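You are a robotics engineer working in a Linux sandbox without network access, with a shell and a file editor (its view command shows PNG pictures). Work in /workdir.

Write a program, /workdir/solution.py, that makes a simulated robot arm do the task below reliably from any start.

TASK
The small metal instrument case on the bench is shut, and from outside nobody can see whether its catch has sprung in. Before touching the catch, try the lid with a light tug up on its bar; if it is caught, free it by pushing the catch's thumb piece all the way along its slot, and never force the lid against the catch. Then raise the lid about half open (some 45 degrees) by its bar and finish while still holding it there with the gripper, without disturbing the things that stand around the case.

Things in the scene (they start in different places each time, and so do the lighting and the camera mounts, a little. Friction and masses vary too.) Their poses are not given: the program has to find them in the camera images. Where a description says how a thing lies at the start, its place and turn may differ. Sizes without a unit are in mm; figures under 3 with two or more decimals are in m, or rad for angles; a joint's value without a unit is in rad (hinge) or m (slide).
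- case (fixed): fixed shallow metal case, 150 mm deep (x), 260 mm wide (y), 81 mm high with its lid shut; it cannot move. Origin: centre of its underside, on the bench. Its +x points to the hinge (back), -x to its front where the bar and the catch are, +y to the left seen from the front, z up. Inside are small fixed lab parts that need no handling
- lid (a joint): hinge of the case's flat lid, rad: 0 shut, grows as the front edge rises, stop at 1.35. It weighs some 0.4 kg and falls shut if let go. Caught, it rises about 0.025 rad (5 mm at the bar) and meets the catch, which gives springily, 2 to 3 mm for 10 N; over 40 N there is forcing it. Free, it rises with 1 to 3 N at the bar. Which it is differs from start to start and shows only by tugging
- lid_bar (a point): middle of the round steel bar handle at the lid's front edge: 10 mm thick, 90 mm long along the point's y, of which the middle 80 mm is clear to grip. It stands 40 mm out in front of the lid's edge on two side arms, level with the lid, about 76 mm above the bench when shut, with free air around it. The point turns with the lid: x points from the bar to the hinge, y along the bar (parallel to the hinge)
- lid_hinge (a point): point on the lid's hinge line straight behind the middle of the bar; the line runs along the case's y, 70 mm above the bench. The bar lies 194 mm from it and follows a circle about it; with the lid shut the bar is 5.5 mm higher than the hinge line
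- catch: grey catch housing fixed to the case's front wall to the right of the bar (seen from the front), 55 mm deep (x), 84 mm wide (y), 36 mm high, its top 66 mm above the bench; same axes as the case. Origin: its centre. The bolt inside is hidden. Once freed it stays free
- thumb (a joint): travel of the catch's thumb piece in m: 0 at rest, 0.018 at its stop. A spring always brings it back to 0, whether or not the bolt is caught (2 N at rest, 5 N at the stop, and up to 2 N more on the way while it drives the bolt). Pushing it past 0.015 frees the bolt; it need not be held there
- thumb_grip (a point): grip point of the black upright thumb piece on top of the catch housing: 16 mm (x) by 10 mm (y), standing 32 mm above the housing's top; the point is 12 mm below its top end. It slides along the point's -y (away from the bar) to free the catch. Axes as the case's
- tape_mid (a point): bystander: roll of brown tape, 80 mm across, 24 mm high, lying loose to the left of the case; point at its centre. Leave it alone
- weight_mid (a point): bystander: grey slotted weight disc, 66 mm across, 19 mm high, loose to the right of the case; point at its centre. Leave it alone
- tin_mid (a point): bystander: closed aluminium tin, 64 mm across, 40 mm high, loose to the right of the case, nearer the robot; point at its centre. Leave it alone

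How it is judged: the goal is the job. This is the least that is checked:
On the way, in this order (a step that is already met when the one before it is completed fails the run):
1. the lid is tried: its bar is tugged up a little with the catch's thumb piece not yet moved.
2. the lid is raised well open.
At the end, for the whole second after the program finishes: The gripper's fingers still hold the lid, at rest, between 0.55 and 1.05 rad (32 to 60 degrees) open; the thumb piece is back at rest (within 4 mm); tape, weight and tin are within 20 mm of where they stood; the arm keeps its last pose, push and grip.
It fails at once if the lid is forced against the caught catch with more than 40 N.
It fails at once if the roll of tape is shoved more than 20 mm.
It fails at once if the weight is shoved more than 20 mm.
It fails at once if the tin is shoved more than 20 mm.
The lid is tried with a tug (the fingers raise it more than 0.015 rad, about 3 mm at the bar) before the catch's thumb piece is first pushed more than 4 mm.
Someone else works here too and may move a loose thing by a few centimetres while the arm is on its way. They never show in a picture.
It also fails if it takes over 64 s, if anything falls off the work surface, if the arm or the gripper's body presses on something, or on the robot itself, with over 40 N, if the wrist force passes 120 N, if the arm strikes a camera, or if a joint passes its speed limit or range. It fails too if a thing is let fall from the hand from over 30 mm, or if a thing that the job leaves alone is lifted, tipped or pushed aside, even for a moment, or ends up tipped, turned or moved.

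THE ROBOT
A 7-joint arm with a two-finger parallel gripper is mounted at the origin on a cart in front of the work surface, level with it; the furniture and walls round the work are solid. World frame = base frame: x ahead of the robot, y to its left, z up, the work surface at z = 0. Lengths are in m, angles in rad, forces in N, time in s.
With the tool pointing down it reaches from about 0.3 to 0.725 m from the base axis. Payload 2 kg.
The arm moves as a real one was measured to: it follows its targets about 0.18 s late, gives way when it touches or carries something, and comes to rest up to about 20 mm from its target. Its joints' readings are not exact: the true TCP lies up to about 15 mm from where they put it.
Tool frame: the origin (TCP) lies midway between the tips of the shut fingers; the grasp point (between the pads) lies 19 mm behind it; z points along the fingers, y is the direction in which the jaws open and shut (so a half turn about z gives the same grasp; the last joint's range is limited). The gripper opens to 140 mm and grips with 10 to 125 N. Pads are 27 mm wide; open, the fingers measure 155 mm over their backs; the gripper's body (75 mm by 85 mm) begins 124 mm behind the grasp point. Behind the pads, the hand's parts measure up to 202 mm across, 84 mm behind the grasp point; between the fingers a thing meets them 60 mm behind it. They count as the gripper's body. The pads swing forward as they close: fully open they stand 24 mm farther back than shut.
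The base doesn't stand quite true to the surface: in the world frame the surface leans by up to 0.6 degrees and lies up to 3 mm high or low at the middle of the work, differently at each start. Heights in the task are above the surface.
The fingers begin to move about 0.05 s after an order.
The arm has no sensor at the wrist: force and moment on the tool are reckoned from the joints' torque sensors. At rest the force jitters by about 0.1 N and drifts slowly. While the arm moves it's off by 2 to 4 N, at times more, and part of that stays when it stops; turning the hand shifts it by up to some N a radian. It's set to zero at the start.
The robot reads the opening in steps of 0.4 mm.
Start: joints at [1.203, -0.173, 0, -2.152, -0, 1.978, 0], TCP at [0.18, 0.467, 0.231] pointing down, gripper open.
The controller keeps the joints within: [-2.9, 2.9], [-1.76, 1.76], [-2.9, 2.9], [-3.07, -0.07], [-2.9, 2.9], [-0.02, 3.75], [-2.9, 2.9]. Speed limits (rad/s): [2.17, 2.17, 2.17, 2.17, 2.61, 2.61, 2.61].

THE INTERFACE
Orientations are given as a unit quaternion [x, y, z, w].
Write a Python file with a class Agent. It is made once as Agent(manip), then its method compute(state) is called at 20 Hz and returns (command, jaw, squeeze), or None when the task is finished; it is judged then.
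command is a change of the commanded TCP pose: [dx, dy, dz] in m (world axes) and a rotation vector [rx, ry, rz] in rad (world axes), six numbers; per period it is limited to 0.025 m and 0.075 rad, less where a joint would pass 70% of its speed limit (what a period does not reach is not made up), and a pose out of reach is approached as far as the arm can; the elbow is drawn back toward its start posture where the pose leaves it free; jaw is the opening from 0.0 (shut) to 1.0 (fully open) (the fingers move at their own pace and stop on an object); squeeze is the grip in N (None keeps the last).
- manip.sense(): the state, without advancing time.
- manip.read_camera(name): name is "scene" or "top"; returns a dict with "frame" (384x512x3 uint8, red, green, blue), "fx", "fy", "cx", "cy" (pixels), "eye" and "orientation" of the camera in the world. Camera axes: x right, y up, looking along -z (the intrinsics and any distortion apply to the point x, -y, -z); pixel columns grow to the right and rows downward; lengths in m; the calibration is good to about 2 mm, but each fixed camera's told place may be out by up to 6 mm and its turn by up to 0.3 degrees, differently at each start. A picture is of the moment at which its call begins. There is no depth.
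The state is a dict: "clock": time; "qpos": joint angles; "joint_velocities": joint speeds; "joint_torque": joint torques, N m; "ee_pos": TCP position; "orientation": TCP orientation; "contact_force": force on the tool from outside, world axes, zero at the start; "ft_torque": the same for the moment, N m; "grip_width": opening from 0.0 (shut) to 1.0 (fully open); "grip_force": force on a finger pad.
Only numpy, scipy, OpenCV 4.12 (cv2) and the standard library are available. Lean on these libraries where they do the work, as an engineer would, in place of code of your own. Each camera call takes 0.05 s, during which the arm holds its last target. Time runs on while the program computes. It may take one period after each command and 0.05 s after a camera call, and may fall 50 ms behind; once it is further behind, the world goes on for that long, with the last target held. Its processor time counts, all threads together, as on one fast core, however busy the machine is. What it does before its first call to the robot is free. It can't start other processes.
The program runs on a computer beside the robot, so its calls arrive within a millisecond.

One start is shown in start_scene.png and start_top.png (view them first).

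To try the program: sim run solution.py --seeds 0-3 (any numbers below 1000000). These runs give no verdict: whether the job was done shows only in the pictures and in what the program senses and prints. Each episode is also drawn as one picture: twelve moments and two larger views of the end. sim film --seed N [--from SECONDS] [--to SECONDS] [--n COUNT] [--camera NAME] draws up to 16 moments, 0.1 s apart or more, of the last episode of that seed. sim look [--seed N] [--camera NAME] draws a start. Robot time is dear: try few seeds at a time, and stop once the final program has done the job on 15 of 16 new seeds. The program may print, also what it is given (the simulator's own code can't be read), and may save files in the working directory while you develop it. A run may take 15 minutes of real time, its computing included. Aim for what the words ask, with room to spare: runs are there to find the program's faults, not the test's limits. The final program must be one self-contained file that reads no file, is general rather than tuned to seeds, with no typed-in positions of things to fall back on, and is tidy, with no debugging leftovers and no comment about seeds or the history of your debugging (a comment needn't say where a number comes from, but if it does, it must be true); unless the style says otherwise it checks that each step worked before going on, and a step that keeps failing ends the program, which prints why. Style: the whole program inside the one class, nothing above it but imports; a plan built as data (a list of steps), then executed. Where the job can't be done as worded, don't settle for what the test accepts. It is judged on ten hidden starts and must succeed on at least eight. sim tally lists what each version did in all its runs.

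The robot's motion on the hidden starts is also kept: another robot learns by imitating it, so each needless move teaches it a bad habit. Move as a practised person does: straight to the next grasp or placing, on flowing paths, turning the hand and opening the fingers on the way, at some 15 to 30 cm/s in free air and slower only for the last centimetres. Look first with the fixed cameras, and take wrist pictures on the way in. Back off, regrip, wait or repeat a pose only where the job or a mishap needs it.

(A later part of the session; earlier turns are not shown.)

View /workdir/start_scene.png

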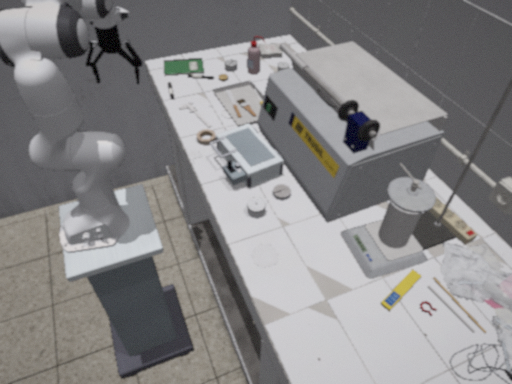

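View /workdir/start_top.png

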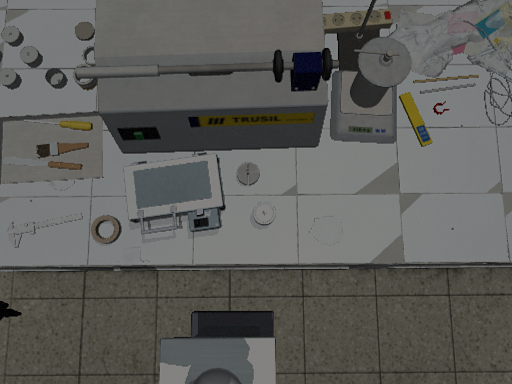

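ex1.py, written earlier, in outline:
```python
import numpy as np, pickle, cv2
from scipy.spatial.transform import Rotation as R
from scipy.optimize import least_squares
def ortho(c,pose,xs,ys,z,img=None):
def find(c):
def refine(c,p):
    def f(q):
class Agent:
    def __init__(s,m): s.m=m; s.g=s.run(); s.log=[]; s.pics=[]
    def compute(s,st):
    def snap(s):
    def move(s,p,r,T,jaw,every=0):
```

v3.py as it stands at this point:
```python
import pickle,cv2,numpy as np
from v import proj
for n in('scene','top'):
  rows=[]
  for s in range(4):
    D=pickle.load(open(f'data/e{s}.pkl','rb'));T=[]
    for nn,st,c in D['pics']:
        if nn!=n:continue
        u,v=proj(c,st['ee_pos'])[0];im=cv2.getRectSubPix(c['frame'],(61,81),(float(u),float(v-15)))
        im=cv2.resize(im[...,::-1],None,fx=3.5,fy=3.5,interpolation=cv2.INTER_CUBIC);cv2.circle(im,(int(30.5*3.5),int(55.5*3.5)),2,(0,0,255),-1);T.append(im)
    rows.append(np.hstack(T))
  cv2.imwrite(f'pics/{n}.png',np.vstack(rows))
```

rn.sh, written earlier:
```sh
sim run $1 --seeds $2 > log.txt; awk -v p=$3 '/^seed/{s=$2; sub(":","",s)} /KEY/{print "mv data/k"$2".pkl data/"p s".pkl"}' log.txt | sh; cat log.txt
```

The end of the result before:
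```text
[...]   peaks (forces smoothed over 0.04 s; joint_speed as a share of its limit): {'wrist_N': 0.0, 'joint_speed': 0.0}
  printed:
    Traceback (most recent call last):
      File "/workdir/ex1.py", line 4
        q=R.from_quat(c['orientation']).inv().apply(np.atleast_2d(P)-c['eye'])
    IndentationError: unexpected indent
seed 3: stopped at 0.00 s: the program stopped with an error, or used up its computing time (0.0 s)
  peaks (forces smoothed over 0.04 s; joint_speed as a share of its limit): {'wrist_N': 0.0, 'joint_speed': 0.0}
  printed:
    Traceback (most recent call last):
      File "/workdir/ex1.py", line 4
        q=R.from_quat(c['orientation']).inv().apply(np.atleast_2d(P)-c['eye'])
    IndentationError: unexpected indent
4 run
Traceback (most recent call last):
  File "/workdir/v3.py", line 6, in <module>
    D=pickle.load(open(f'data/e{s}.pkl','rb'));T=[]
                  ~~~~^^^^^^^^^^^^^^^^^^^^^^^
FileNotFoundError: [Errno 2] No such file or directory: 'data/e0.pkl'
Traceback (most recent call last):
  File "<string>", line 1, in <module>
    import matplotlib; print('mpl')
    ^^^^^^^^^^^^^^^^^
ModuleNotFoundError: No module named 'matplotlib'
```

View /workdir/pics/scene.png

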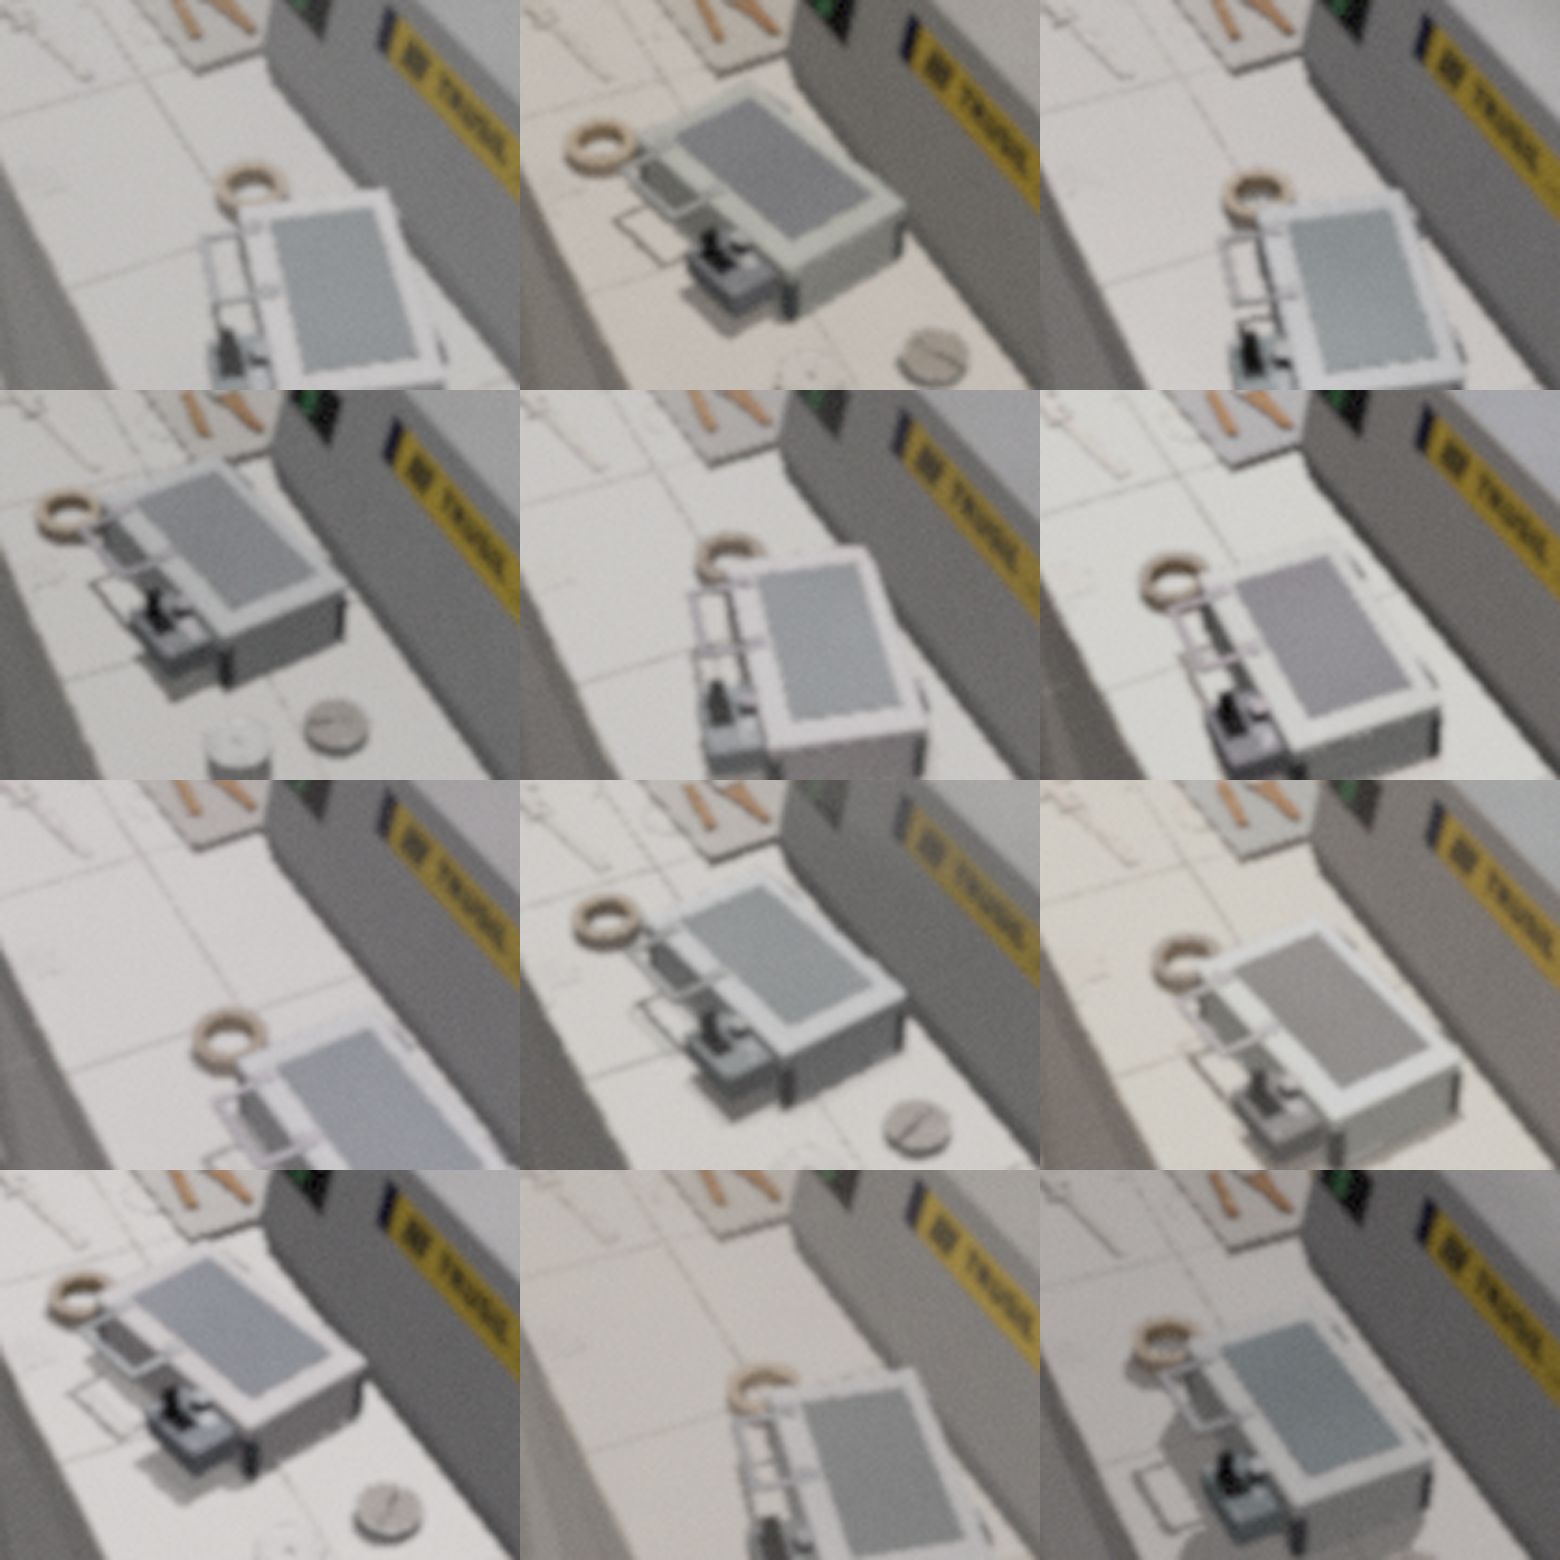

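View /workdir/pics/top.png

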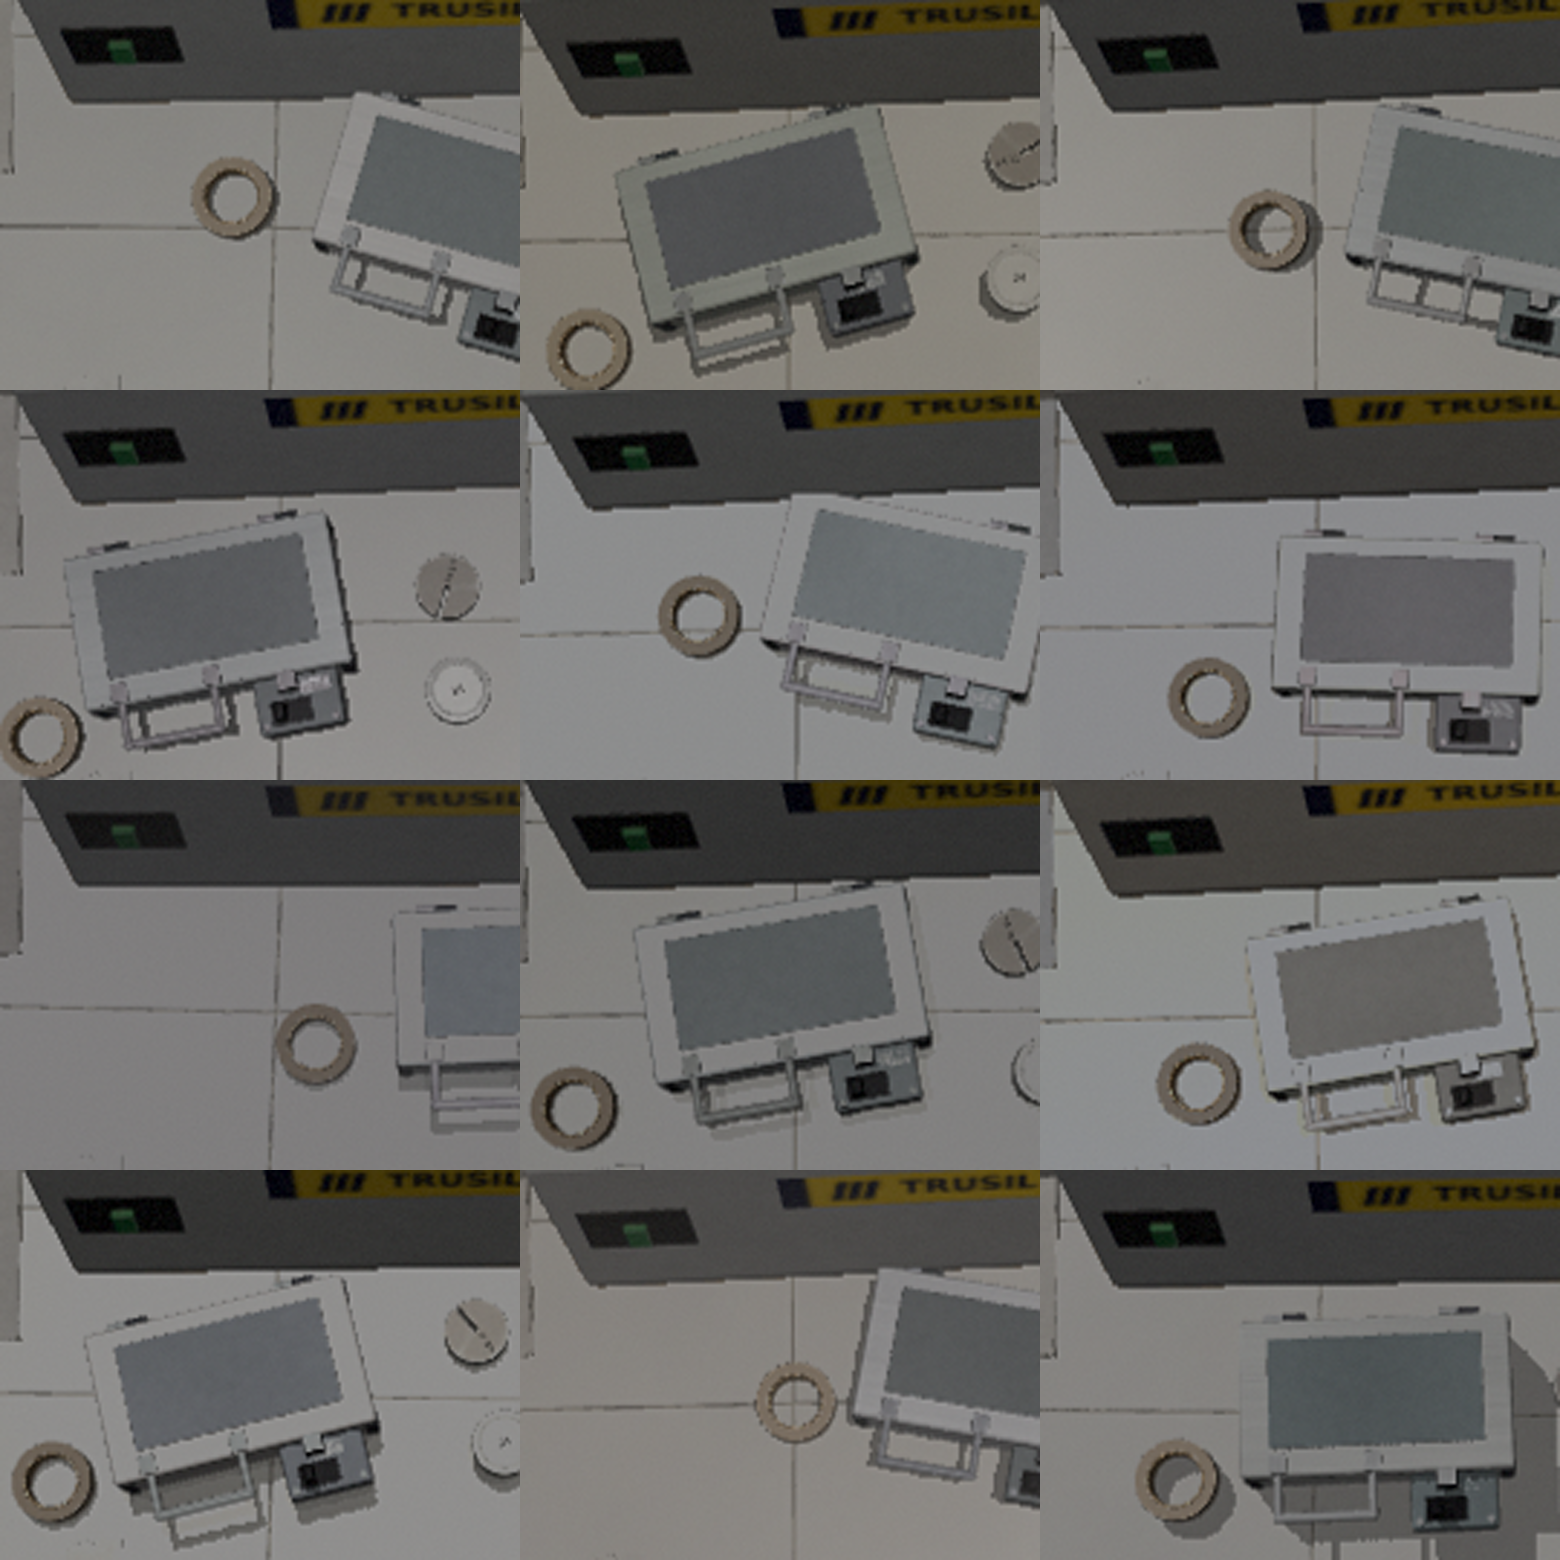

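```bash
cd /workdir; sed -i '4i def proj(c,P):' ex1.py; sed -i "/^if __name__/d" ex1.py; python -c "import ex1" && sh rn.sh ex1.py 0-3 e && python v3.py && cp pics/scene.png pics/a.png && cp pics/top.png pics/b.png
```

```text
seed 0: ran (15.73 s, 0.73 s of it while the program computed)
  peaks (forces smoothed over 0.04 s; joint_speed as a share of its limit): {'wrist_N': 2.97, 'joint_speed': 0.31}
  printed:
    KEY 315142
seed 1: ran (15.73 s, 0.73 s of it while the program computed)
  peaks (forces smoothed over 0.04 s; joint_speed as a share of its limit): {'wrist_N': 2.28, 'joint_speed': 0.35}
  printed:
    KEY 326038
seed 2: ran (15.64 s, 0.64 s of it while the program computed)
  peaks (forces smoothed over 0.04 s; joint_speed as a share of its limit): {'wrist_N': 2.93, 'joint_speed': 0.32}
  printed:
    KEY 298489
seed 3: ran (15.66 s, 0.66 s of it while the program computed)
  peaks (forces smoothed over 0.04 s; joint_speed as a share of its limit): {'wrist_N': 2.03, 'joint_speed': 0.31}
  printed:
    KEY 302378
seed 0 drawn, picture: /workdir/pics/film_22_0.png
seed 1 drawn, picture: /workdir/pics/film_22_1.png
seed 2 drawn, picture: /workdir/pics/film_22_2.png
seed 3 drawn, picture: /workdir/pics/film_22_3.png
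4 run
```

View /workdir/pics/a.png

View /workdir/pics/b.png

View /workdir/pics/film_22_0.png

```bash
cd /workdir; python -c "
import pickle,numpy as np
from scipy.spatial.transform import Rotation as R
np.set_printoptions(precision=1,suppress=True,linewidth=160,floatmode='fixed')
for s in (0,1):
  D=pickle.load(open(f'data/e{s}.pkl','rb'))
  for st,cp,cr in D['log'][::4]:
    print('%.2f'%st['clock'],cp*1e3,(st['ee_pos']-cp)*1e3,(R.from_quat(st['orientation'])*R.from_quat(cr).inv()).as_rotvec()*1e3,st['contact_force'],'%.1f'%(st['grip_width']*140))
"
```

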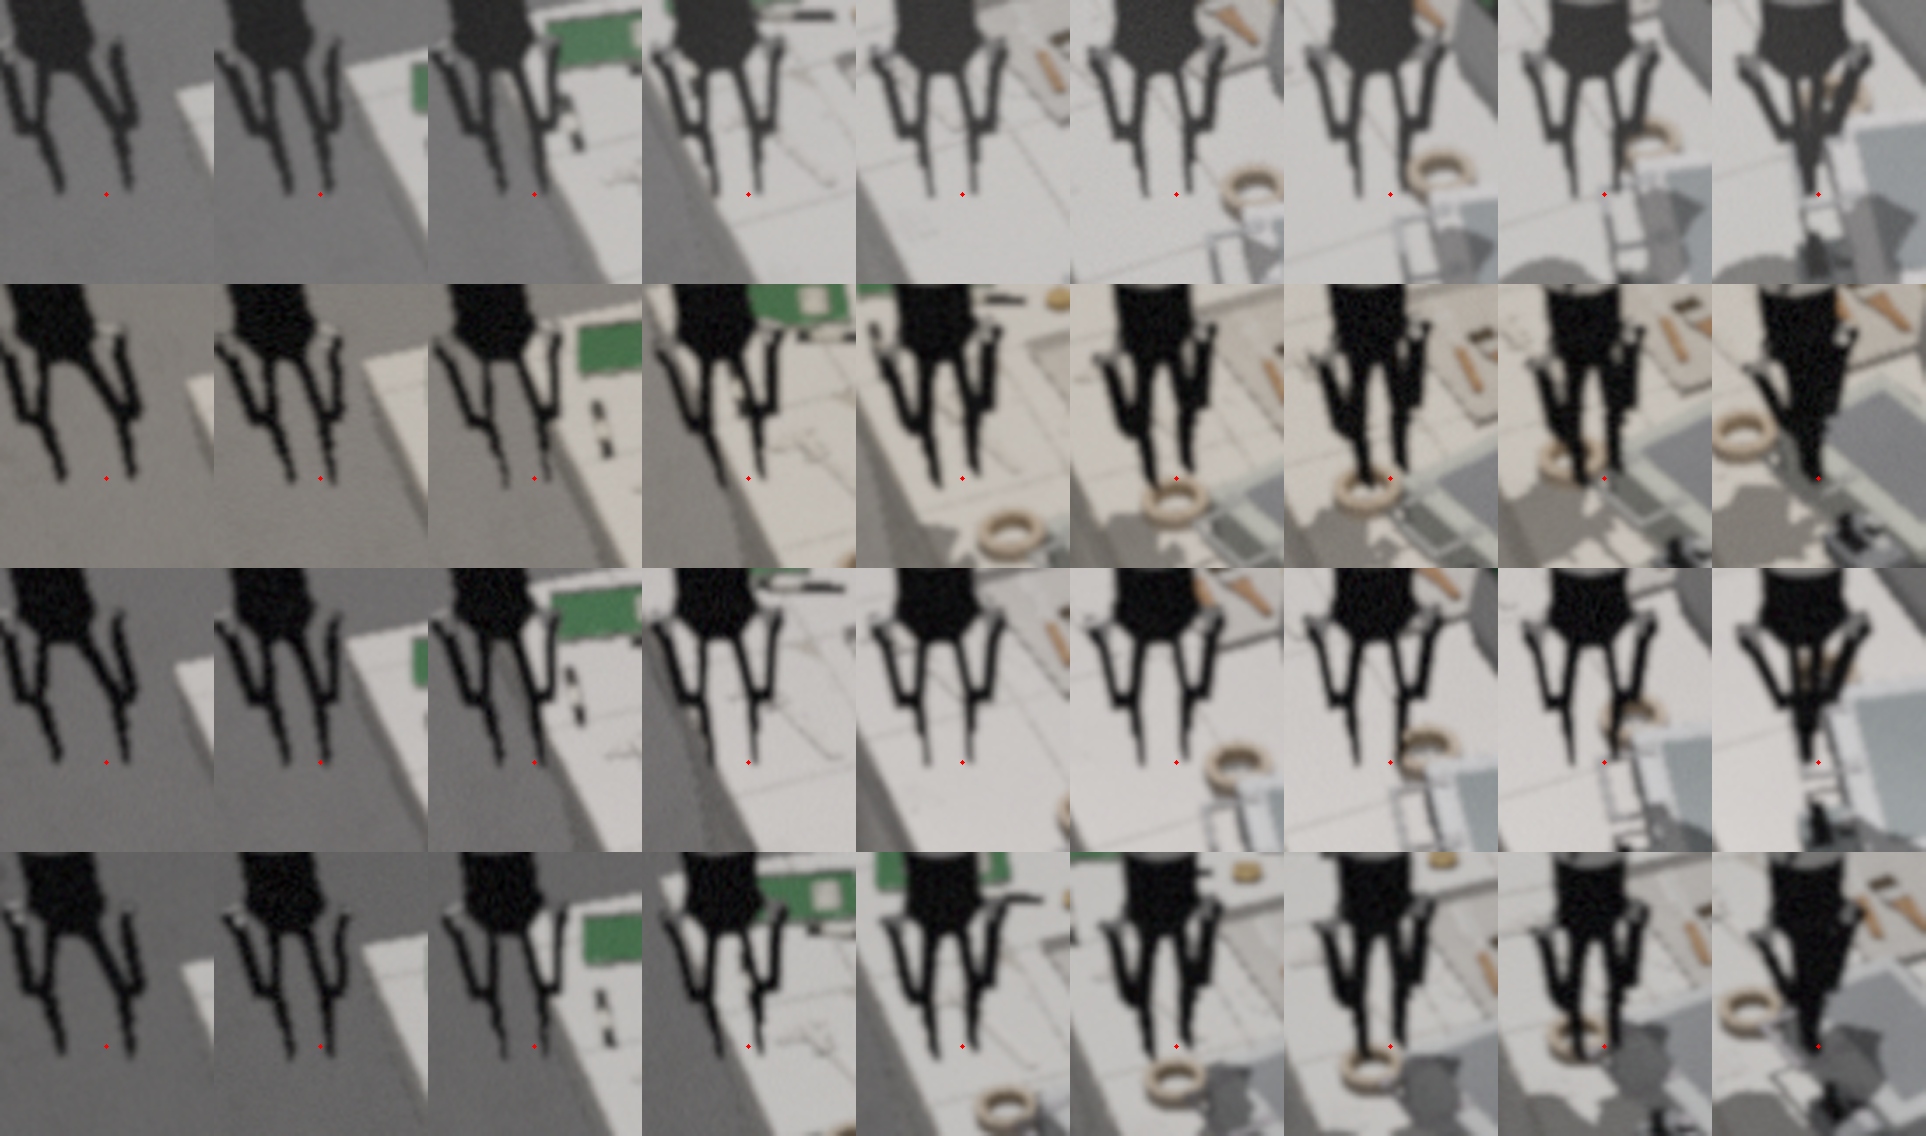

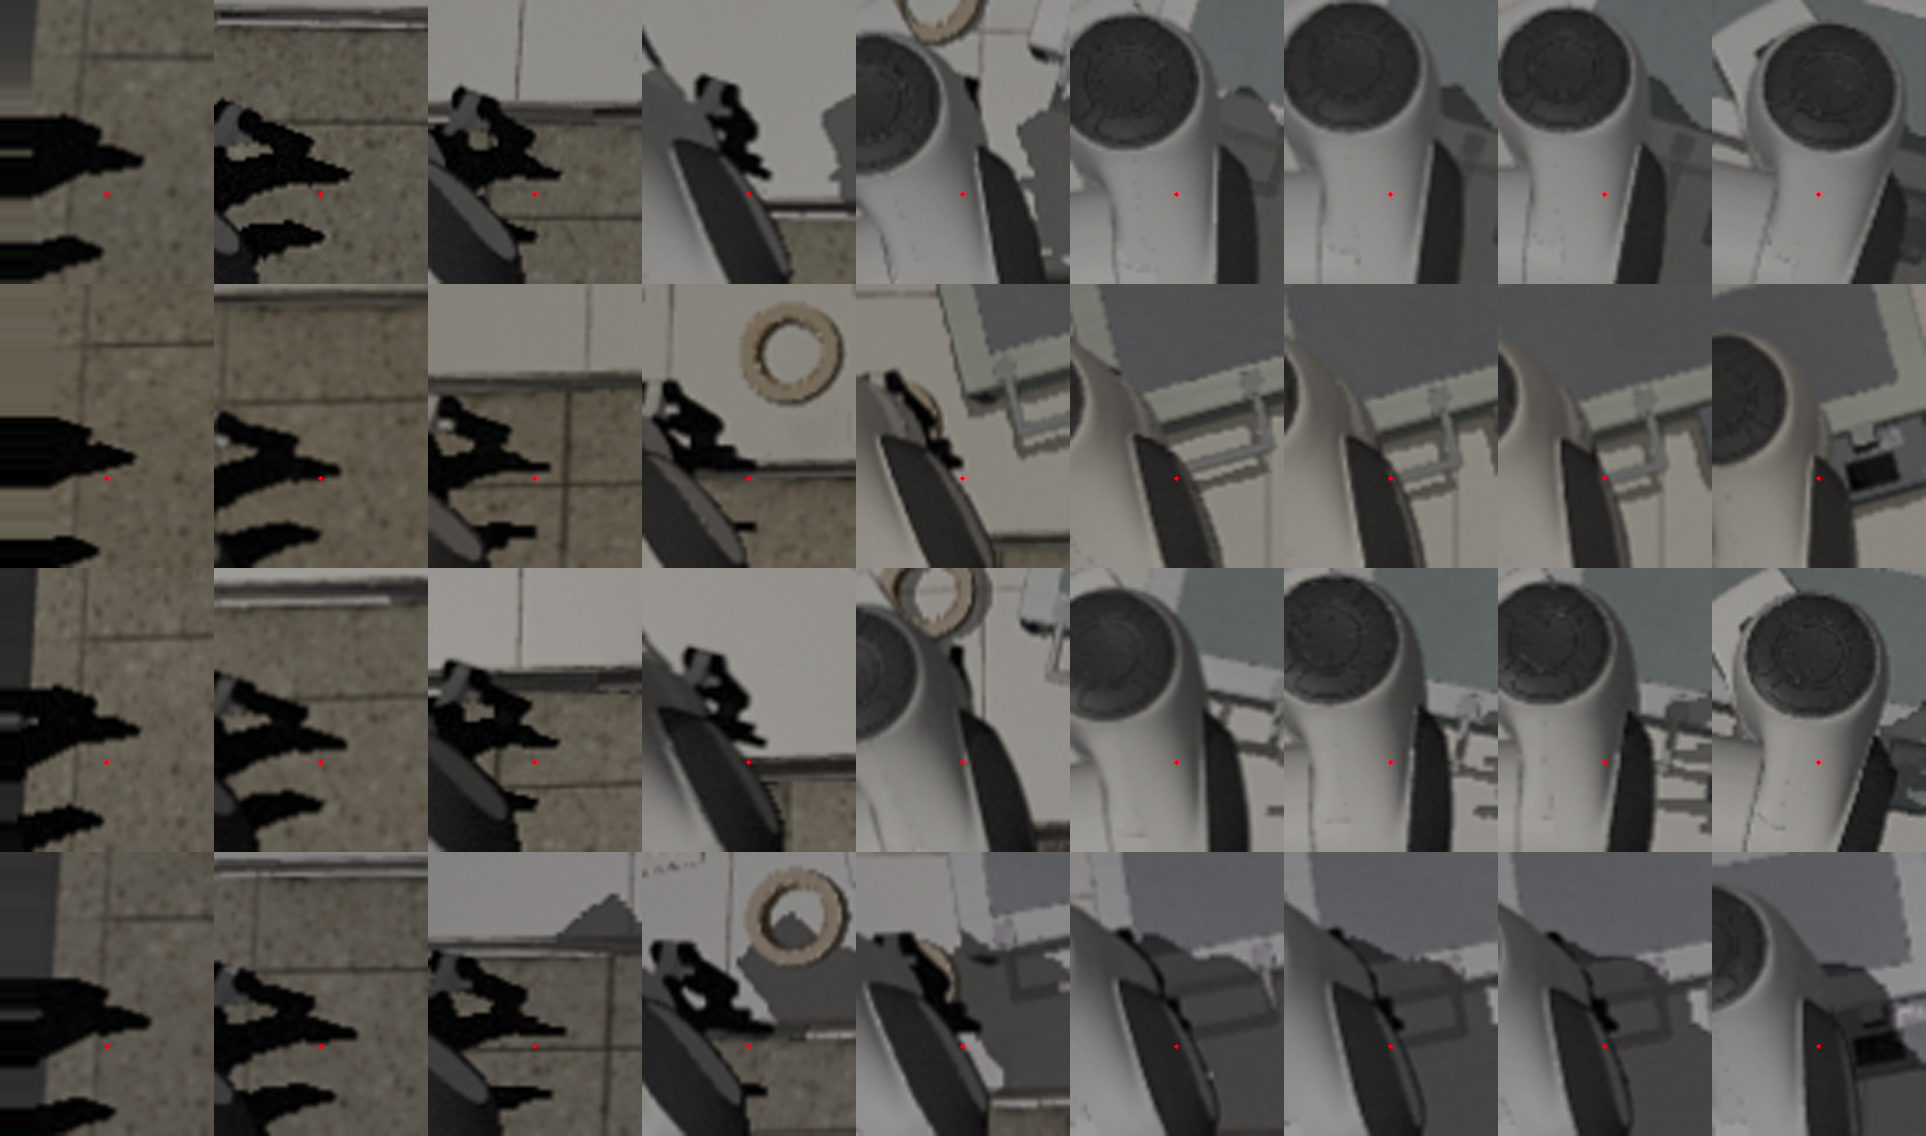

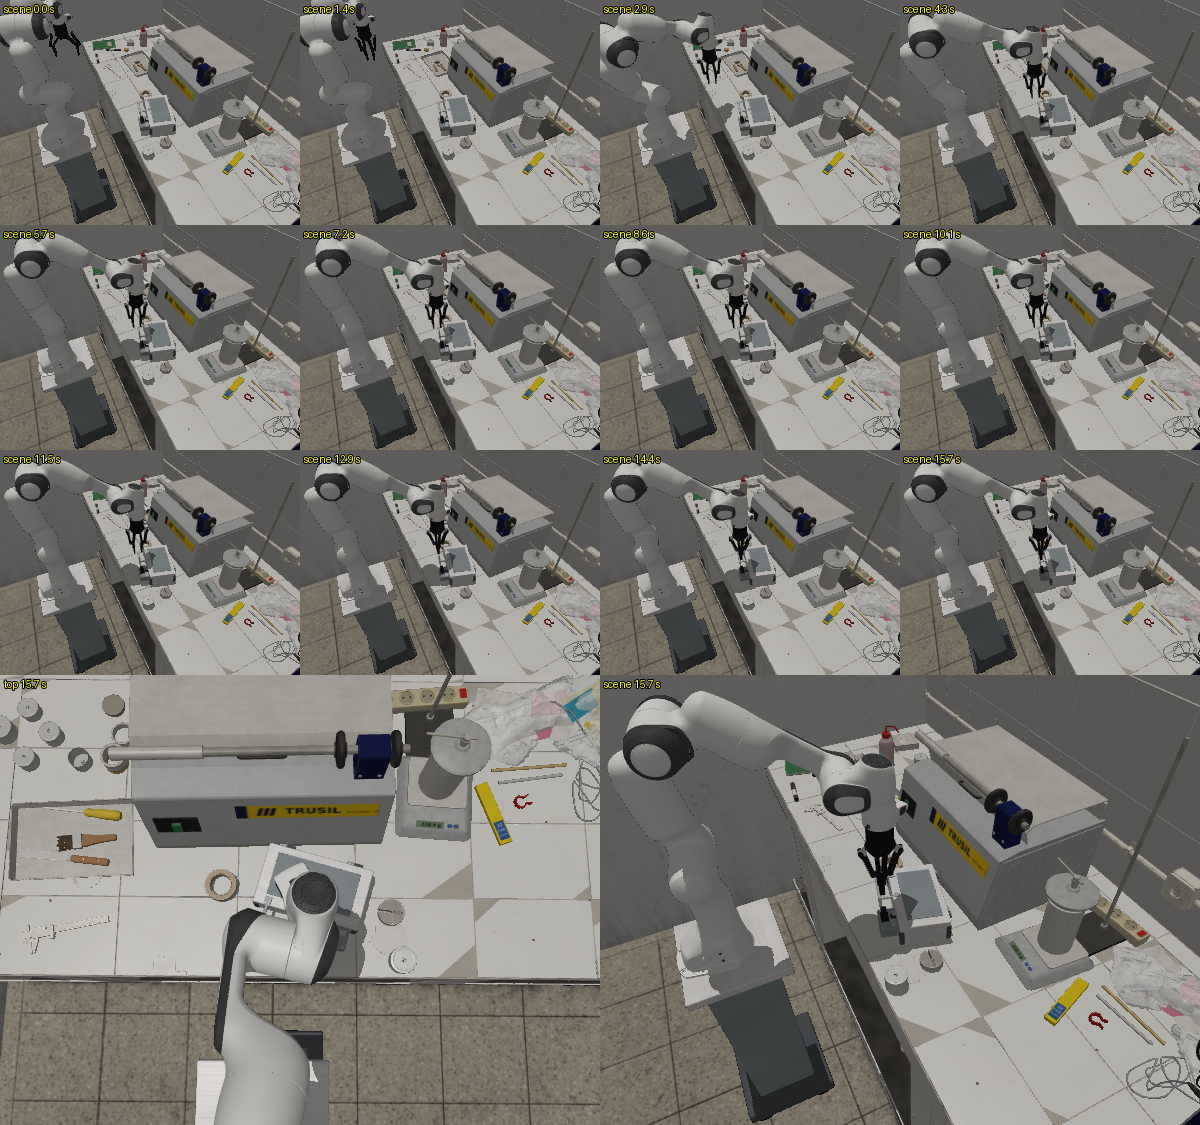

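```text
0.00 [180.1 465.9 229.6] [-0.3  0.6  0.1] [-0.0  0.0 -0.1] [0.0 0.0 0.0] 140.2
1.03 [187.9 452.4 227.7] [-8.2 14.1  1.9] [-0.0  0.0 -2.4] [ 0.3 -0.0 -0.2] 105.3
1.33 [204.8 423.5 223.7] [-16.4  30.7   0.1] [-10.9   8.2 -13.7] [-0.8  0.3  0.2] 36.4
1.53 [228.8 382.2 218.0] [-28.5  54.1   3.0] [-16.7  13.1 -20.1] [-2.2  1.9  0.0] 36.0
1.83 [258.2 331.6 211.0] [-19.9  43.4   3.8] [-26.4  19.7 -22.5] [ 1.2 -0.7 -1.1] 36.0
2.03 [291.2 274.8 203.1] [-36.2  67.0   8.9] [-24.0  19.7 -26.0] [-1.9  3.1 -1.1] 36.0
2.33 [326.0 214.9 194.8] [-22.0  44.6   5.7] [-22.8  24.6 -26.0] [ 1.5 -1.6 -2.0] 36.0
2.53 [360.8 155.1 186.5] [-38.7  67.3   9.8] [-17.0  24.0 -27.7] [-2.6  2.0  0.3] 36.0
2.83 [393.8  98.3 178.7] [-25.2  40.1   6.8] [ -3.6  23.3 -24.4] [ 0.8 -2.2 -0.6] 36.0
3.03 [423.2  47.7 171.7] [-39.1  58.2  10.5] [  7.3  18.9 -25.0] [-0.3  2.4 -0.7] 36.0
3.33 [447.2   6.4 166.0] [-29.6  32.1   4.2] [ 20.4  10.5 -17.5] [-0.3 -1.0 -0.6] 36.0
3.53 [464.0 -22.5 162.0] [-31.7  34.6   4.6] [  7.9   8.6 -14.5] [-2.2  2.9 -0.6] 36.0
3.83 [471.8 -36.0 160.1] [-17.3  10.0   1.5] [ 4.0  9.4 -9.1] [-0.7 -1.0 -0.2] 36.0
4.03 [472.2 -36.6 160.0] [-12.1   1.8  -1.2] [ 0.4 14.6 -9.1] [-1.9  1.5 -0.0] 36.0
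4.23 [472.2 -36.6 160.0] [-10.5   0.1  -1.7] [-0.7 16.4 -8.8] [-1.3  1.6 -0.2] 36.0
4.43 [472.2 -36.6 160.0] [-10.4   0.6  -1.1] [-1.4 16.3 -8.3] [-1.6  1.6 -0.9] 36.0
4.63 [472.2 -36.6 160.0] [-10.5   0.5  -0.9] [-1.8 16.5 -8.4] [-1.5  1.4 -0.7] 36.0
4.83 [472.2 -36.6 160.0] [-10.5   0.3  -0.9] [-2.2 16.7 -8.6] [-1.6  1.2 -0.8] 36.0
5.13 [472.2 -36.6 153.0] [-10.5   0.0   6.0] [-3.3 17.1 -8.7] [-1.8  1.0 -0.7] 36.0
5.33 [472.2 -36.6 131.9] [-8.4 -0.1 24.8] [-2.9 14.5 -9.0] [-2.0  1.1 -0.4] 36.0
5.53 [472.2 -36.6 115.9] [-4.7 -0.5 25.7] [-3.8 11.6 -8.9] [-0.6 -0.4 -0.3] 36.0
5.73 [472.2 -36.6 115.0] [-5.3 -1.1  5.4] [-7.4 18.7 -8.6] [-0.1 -0.5 -0.1] 36.0
5.93 [472.2 -36.6 115.0] [-5.7 -1.5 -1.1] [-9.9 24.3 -8.6] [-0.3  0.9 -0.8] 36.0
6.13 [472.2 -36.6 115.0] [-5.5 -1.6 -0.7] [-9.4 23.4 -9.0] [-0.7  0.9 -0.6] 36.0
6.33 [472.2 -36.6 115.0] [-5.4 -1.6 -0.3] [-9.0 22.7 -9.0] [-0.3  1.0 -0.8] 36.0
6.53 [472.2 -36.6 115.0] [-5.3 -1.6 -0.0] [-8.8 22.1 -9.0] [-0.4  0.9 -0.6] 36.0
6.73 [472.2 -36.6 115.0] [-5.1 -1.5  0.3] [-8.6 21.5 -9.0] [-0.3  1.1 -0.7] 36.0
6.93 [472.2 -36.6 115.0] [-5.1 -1.5  0.5] [-8.4 21.2 -9.1] [-0.7  1.4 -0.7] 36.0
7.13 [472.2 -36.6 115.8] [-5.0 -1.5 -0.1] [-8.3 20.8 -9.0] [-1.0  1.4 -1.0] 36.0
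7.43 [472.2 -36.6 120.0] [-5.0 -1.6 -4.2] [-8.4 20.6 -9.1] [-0.7  1.2 -1.1] 36.0
7.63 [472.2 -36.6 120.0] [-4.9 -1.6 -4.0] [-8.9 20.2 -9.1] [-0.4  1.4 -1.1] 36.0
7.83 [472.2 -36.6 120.0] [-4.8 -1.5 -3.9] [-8.8 20.0 -9.0] [-0.4  1.5 -1.1] 36.0
8.03 [472.2 -36.6 120.0] [-4.7 -1.5 -3.7] [-8.7 19.7 -9.1] [-0.3  1.4 -1.2] 36.0
8.23 [472.2 -36.6 124.2] [-4.8 -1.4 -7.9] [-8.5 19.6 -9.0] [-0.1  1.5 -1.0] 36.0
8.43 [472.2 -36.6 125.0] [-4.5 -1.5 -8.3] [-8.9 19.0 -9.0] [-0.5  1.3 -1.0] 36.0
8.63 [472.2 -36.6 125.0] [-3.9 -1.6 -7.5] [-8.9 17.2 -9.2] [-0.4  1.3 -1.2] 36.0
8.83 [472.2 -36.6 125.0] [-3.8 -1.5 -7.4] [-8.8 16.9 -9.1] [-0.5  1.3 -1.1] 36.0
9.03 [473.0 -36.6 125.0] [-4.6 -1.5 -7.3] [-8.7 16.8 -9.1] [-0.4  1.2 -1.0] 36.0
9.23 [477.2 -36.6 125.0] [-8.5 -1.4 -7.0] [-8.5 16.1 -9.1] [-1.0  1.1 -1.2] 36.0
9.43 [477.2 -36.6 125.0] [-5.9 -1.1 -4.9] [-7.9 11.2 -9.1] [-0.9  0.8 -1.1] 36.0
9.63 [477.2 -36.6 125.0] [-5.2 -1.1 -4.4] [-7.9  9.9 -9.2] [-0.7  0.7 -1.4] 36.0
9.83 [477.2 -36.6 125.0] [-5.2 -1.1 -4.3] [-7.9  9.9 -9.1] [-0.8  0.3 -1.2] 36.0
10.03 [473.0 -36.6 125.0] [-1.0 -1.1 -4.3] [-7.9  9.8 -9.1] [-0.8  0.3 -1.3] 36.0
10.23 [472.2 -36.6 125.0] [-0.3 -1.4 -4.3] [-8.4  9.9 -9.2] [-0.6  0.2 -1.2] 36.0
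10.43 [472.2 -36.6 125.0] [-0.3 -1.7 -4.3] [-8.5  9.9 -9.3] [-0.5  0.1 -1.1] 36.0
10.63 [472.2 -36.6 125.0] [-0.3 -1.7 -4.3] [-8.5  9.9 -9.2] [-0.5  0.3 -0.8] 36.0
10.83 [472.2 -37.4 125.0] [-0.3 -0.9 -4.2] [-8.5  9.9 -9.2] [-0.6  0.3 -0.9] 36.0
11.03 [472.2 -41.6 125.0] [-0.2  2.9 -4.2] [-8.5  9.7 -8.8] [-0.5  0.7 -1.1] 36.0
11.23 [472.2 -41.6 125.0] [-0.6 -1.2 -4.2] [-8.4  9.8 -9.2] [-1.2  0.3 -1.6] 36.0
11.43 [472.2 -41.6 125.0] [-0.7 -2.3 -4.2] [-8.1  9.8 -9.6] [-1.8  0.7 -1.6] 36.0
11.63 [472.2 -41.6 125.0] [-0.7 -1.6 -4.2] [-8.1  9.8 -8.7] [-1.9  0.4 -1.3] 36.0
11.83 [472.2 -45.9 125.0] [-0.7  2.7 -4.2] [-8.2  9.8 -8.9] [-1.6  0.5 -1.6] 36.0
12.03 [472.2 -46.6 125.0] [-0.9  1.0 -4.2] [-8.2  9.9 -8.6] [-1.0  0.2 -1.9] 36.0
12.23 [472.2 -46.6 125.0] [-1.2 -2.0 -4.2] [-8.0  9.9 -9.5] [-0.9  0.7 -1.4] 36.0
12.43 [472.2 -46.6 125.0] [-1.2 -1.8 -4.2] [-7.9  9.9 -9.1] [-1.3  1.0 -1.4] 36.0
12.63 [472.0 -47.6 125.1] [-0.9 -0.5 -4.2] [-7.9  9.8 -8.7] [-1.0  1.0 -1.1] 36.0
12.83 [467.3 -65.1 126.5] [ 3.6 16.2 -5.6] [-8.0  9.8 -8.7] [-0.4  1.4 -1.0] 2.0
13.03 [460.4 -91.4 128.5] [ 9.3 31.4 -7.7] [-7.5 10.0 -6.7] [-0.1  1.4 -0.6] 0.0
13.23 [ 455.8 -109.0  129.9] [10.1 22.7 -8.5] [-4.3  8.6 -8.7] [-0.8  0.4 -0.6] 0.0
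13.43 [ 455.6 -109.9  130.0] [ 6.4  1.1 -6.7] [ -1.8   4.4 -12.6] [-2.9  0.7 -0.3] 0.0
13.63 [ 455.6 -109.9  130.0] [ 5.9 -2.6 -5.8] [ -1.9   2.5 -13.3] [-2.2  1.7 -0.3] 0.0
13.83 [ 455.6 -109.9  130.0] [ 5.9 -2.5 -5.8] [ -2.0   2.5 -12.9] [-2.4  1.5 -0.5] 0.0
14.03 [ 455.6 -109.9  130.0] [ 6.1 -1.8 -5.8] [ -2.2   2.6 -11.3] [-2.6  1.9 -0.2] 0.0
14.23 [ 455.6 -109.9  130.0] [ 6.2 -1.6 -5.7] [ -2.8   2.6 -10.5] [-2.7  1.6  0.0] 0.0
0.00 [180.1 466.1 229.6] [-0.3  0.4  0.1] [-0.0  0.0 -0.7] [0.0 0.0 0.0] 140.2
1.03 [187.0 456.5 227.7] [-7.3 10.0  2.0] [ -0.1  -0.1 -17.2] [-0.2  0.1 -0.1] 105.3
1.33 [201.9 436.0 223.7] [-15.3  22.7   1.2] [ -8.7   6.4 -37.6] [0.3 0.6 1.6] 36.4
1.53 [223.2 406.7 218.0] [-26.4  39.6   3.1] [-16.2  12.3 -67.2] [-0.2  2.6  1.0] 36.0
1.83 [249.2 370.8 211.0] [-19.6  32.1   3.3] [-23.5  18.6 -62.9] [-0.1 -0.3 -0.6] 36.0
2.03 [278.4 330.6 203.1] [-33.5  49.0   8.0] [-22.0  18.2 -92.1] [0.2 3.2 0.6] 36.0
2.33 [309.2 288.1 194.8] [-21.2  33.6   4.8] [-21.6  22.0 -73.7] [ 1.9 -0.1 -0.8] 36.0
2.53 [340.0 245.6 186.5] [-35.0  49.2   8.7] [-19.3  22.0 -98.7] [-1.2  2.9 -0.4] 36.0
2.83 [369.2 205.4 178.7] [-21.4  29.2   4.7] [-14.3  25.3 -71.4] [ 1.9  0.9 -0.7] 36.0
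3.03 [395.2 169.5 171.7] [-31.8  40.9   7.5] [-11.3  25.2 -87.4] [1.3 3.6 0.5] 36.0
3.33 [416.5 140.2 166.0] [-22.1  21.3   6.6] [  5.9  22.6 -55.3] [ 0.6  0.9 -0.3] 36.0
3.53 [431.4 119.6 161.9] [-27.2  25.0   5.9] [  8.6  21.6 -57.1] [ 2.2  4.1 -0.9] 36.0
3.83 [438.3 110.1 160.1] [-16.5   5.5   0.1] [  1.9  17.4 -23.8] [ 0.9  2.8 -1.9] 36.0
4.03 [438.6 109.6 160.0] [-11.8  -1.3  -1.4] [ -3.8  17.0 -13.3] [ 0.2  3.1 -0.1] 36.0
4.23 [438.6 109.6 160.0] [-10.3  -3.4  -1.7] [-6.6 16.7 -9.6] [ 0.7  2.9 -0.7] 36.0
4.43 [438.6 109.6 160.0] [-10.4  -2.9  -1.4] [-7.5 16.3 -8.5] [ 0.2  3.2 -1.2] 36.0
4.63 [438.6 109.6 160.0] [-10.4  -2.9  -1.3] [-8.0 16.3 -8.2] [ 0.2  3.0 -1.2] 36.0
4.83 [438.6 109.6 160.0] [-10.3  -3.1  -1.3] [-8.4 16.4 -8.5] [ 0.2  3.0 -0.9] 36.0
5.13 [438.6 109.6 153.0] [-10.3  -3.3   5.6] [-9.2 16.5 -8.5] [ 0.4  3.1 -0.6] 36.0
5.33 [438.6 109.6 131.9] [-8.2 -2.8 24.5] [-8.1 14.1 -8.7] [0.1 3.4 0.7] 36.0
5.53 [438.6 109.6 115.9] [-4.5 -2.0 25.4] [-7.8 11.1 -8.9] [1.8 2.6 1.2] 36.0
5.73 [438.6 109.6 115.0] [-4.9 -2.6  5.2] [-12.8  17.0  -8.5] [0.8 2.2 0.6] 36.0
5.93 [438.6 109.6 115.0] [-5.3 -3.0 -1.1] [-16.4  21.8  -8.4] [0.8 1.7 0.4] 36.0
6.13 [438.6 109.6 115.0] [-5.1 -3.0 -0.8] [-15.8  21.2  -8.6] [0.5 1.8 0.6] 36.0
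6.33 [438.6 109.6 115.0] [-5.0 -3.0 -0.5] [-15.3  20.7  -8.7] [-0.2  2.1  0.5] 36.0
6.53 [438.6 109.6 115.0] [-4.9 -2.9 -0.2] [-14.9  20.3  -8.7] [0.0 1.9 0.3] 36.0
6.73 [438.6 109.6 115.0] [-4.8 -2.8  0.1] [-14.6  19.9  -8.6] [0.1 2.0 0.5] 36.0
6.93 [438.6 109.6 115.0] [-4.8 -2.8  0.3] [-14.4  19.6  -8.7] [0.4 2.2 0.3] 36.0
7.13 [438.6 109.6 115.8] [-4.7 -2.7 -0.3] [-14.2  19.4  -8.8] [0.5 2.0 0.5] 36.0
7.43 [438.6 109.6 120.0] [-4.6 -2.8 -4.3] [-14.1  19.0  -8.7] [0.5 1.9 0.6] 36.0
7.63 [438.6 109.6 120.0] [-4.6 -2.7 -4.2] [-14.4  18.8  -8.7] [0.4 2.1 0.4] 36.0
7.83 [438.6 109.6 120.0] [-4.6 -2.6 -4.1] [-14.2  18.6  -8.7] [0.5 1.8 0.5] 36.0
8.03 [438.6 109.6 120.0] [-4.5 -2.7 -3.9] [-14.0  18.4  -8.8] [0.7 1.6 0.7] 36.0
8.23 [438.6 109.6 124.2] [-4.5 -2.6 -8.1] [-14.0  18.3  -8.7] [0.7 1.9 0.6] 36.0
8.43 [438.6 109.6 125.0] [-4.3 -2.6 -8.6] [-14.0  17.6  -8.6] [0.6 2.0 0.2] 36.0
8.63 [438.6 109.6 125.0] [-3.7 -2.4 -7.6] [-13.2  15.5  -8.8] [0.1 2.0 0.8] 36.0
8.83 [438.6 109.6 125.0] [-3.6 -2.3 -7.3] [-13.0  14.9  -8.7] [0.1 2.0 0.8] 36.0
9.03 [439.4 109.6 125.0] [-4.3 -2.3 -7.2] [-12.9  14.9  -8.8] [0.3 1.8 0.6] 36.0
9.23 [443.6 109.6 125.0] [-8.3 -2.3 -7.0] [-12.6  14.4  -8.6] [0.1 2.2 0.5] 36.0
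9.43 [443.6 109.6 125.0] [-5.7 -2.5 -5.0] [-10.7  10.1  -8.7] [0.2 2.2 0.1] 36.0
9.63 [443.6 109.6 125.0] [-5.1 -2.6 -4.5] [-10.3   9.1  -8.9] [0.5 2.3 0.2] 36.0
9.83 [443.6 109.6 125.0] [-5.1 -2.5 -4.5] [-10.3   9.1  -8.9] [0.2 2.2 0.4] 36.0
10.03 [439.4 109.6 125.0] [-0.9 -2.4 -4.5] [-10.3   9.1  -8.7] [0.2 2.2 0.4] 36.0
10.23 [438.6 109.6 125.0] [-0.2 -1.9 -4.4] [-10.4   8.8  -8.3] [0.5 1.8 0.3] 36.0
10.43 [438.6 109.6 125.0] [-0.3 -1.3 -4.4] [-10.5   8.7  -7.5] [0.8 1.8 0.7] 36.0
10.63 [438.6 109.6 125.0] [-0.3 -1.3 -4.4] [-10.6   8.7  -8.1] [0.9 1.9 0.3] 36.0
10.83 [438.6 108.9 125.0] [-0.3 -0.6 -4.3] [-10.7   8.7  -8.8] [1.1 1.6 0.2] 36.0
11.03 [438.6 104.6 125.0] [-0.2  3.1 -4.4] [-10.7   8.7  -8.5] [1.3 2.5 0.4] 36.0
11.23 [438.6 104.6 125.0] [ 0.7 -0.5 -4.3] [-10.6   8.8  -8.8] [1.0 1.4 0.2] 36.0
11.43 [438.6 104.6 125.0] [ 1.0 -1.6 -4.3] [-10.5   8.8  -9.2] [ 1.3  1.8 -0.0] 36.0
11.63 [438.6 104.6 125.0] [ 0.9 -1.1 -4.3] [-10.5   8.8  -8.5] [ 1.6  1.6 -0.1] 36.0
11.83 [438.6 100.4 125.0] [ 0.8  3.2 -4.3] [-10.6   8.7  -8.7] [ 1.6  1.4 -0.2] 36.0
12.03 [438.6  99.6 125.0] [ 1.4  1.7 -4.3] [-10.6   8.7  -8.3] [ 2.0  1.0 -0.1] 36.0
12.23 [438.6  99.6 125.0] [ 2.0 -1.2 -4.3] [-10.6   8.8  -9.1] [1.5 1.6 0.1] 36.0
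12.43 [438.6  99.6 125.0] [ 2.0 -1.1 -4.3] [-10.4   8.9  -8.9] [1.4 1.3 0.6] 36.0
12.63 [438.9  98.7 125.1] [ 1.6  0.0 -4.4] [-10.5   8.8  -8.8] [1.4 1.7 1.0] 36.0
12.83 [445.1  81.7 126.5] [-4.4 16.5 -5.7] [-10.5   8.8  -8.4] [1.6 2.1 0.6] 2.0
13.03 [454.5  55.9 128.5] [-11.4  31.3  -7.8] [-9.9  9.2 -6.4] [1.5 2.4 1.0] 0.0
13.23 [460.7  38.8 129.9] [-11.7  23.4  -7.9] [-4.1  7.4 -8.5] [0.7 2.8 0.1] 0.0
13.43 [461.0  37.9 130.0] [-4.9  3.4 -4.3] [  1.0  -0.5 -12.3] [2.0 1.7 1.0] 0.0
13.63 [461.0  37.9 130.0] [-3.4 -0.1 -3.3] [  1.4  -2.7 -12.9] [1.8 2.8 0.4] 0.0
13.83 [461.0  37.9 130.0] [-3.4 -0.0 -3.3] [  1.4  -2.7 -12.7] [2.0 3.0 0.4] 0.0
14.03 [461.0  37.9 130.0] [-3.5  0.5 -3.3] [  1.1  -2.8 -11.4] [1.9 3.3 0.2] 0.0
14.23 [461.0  37.9 130.0] [-3.4  0.7 -3.3] [  0.2  -3.0 -10.7] [2.0 3.2 0.3] 0.0
```

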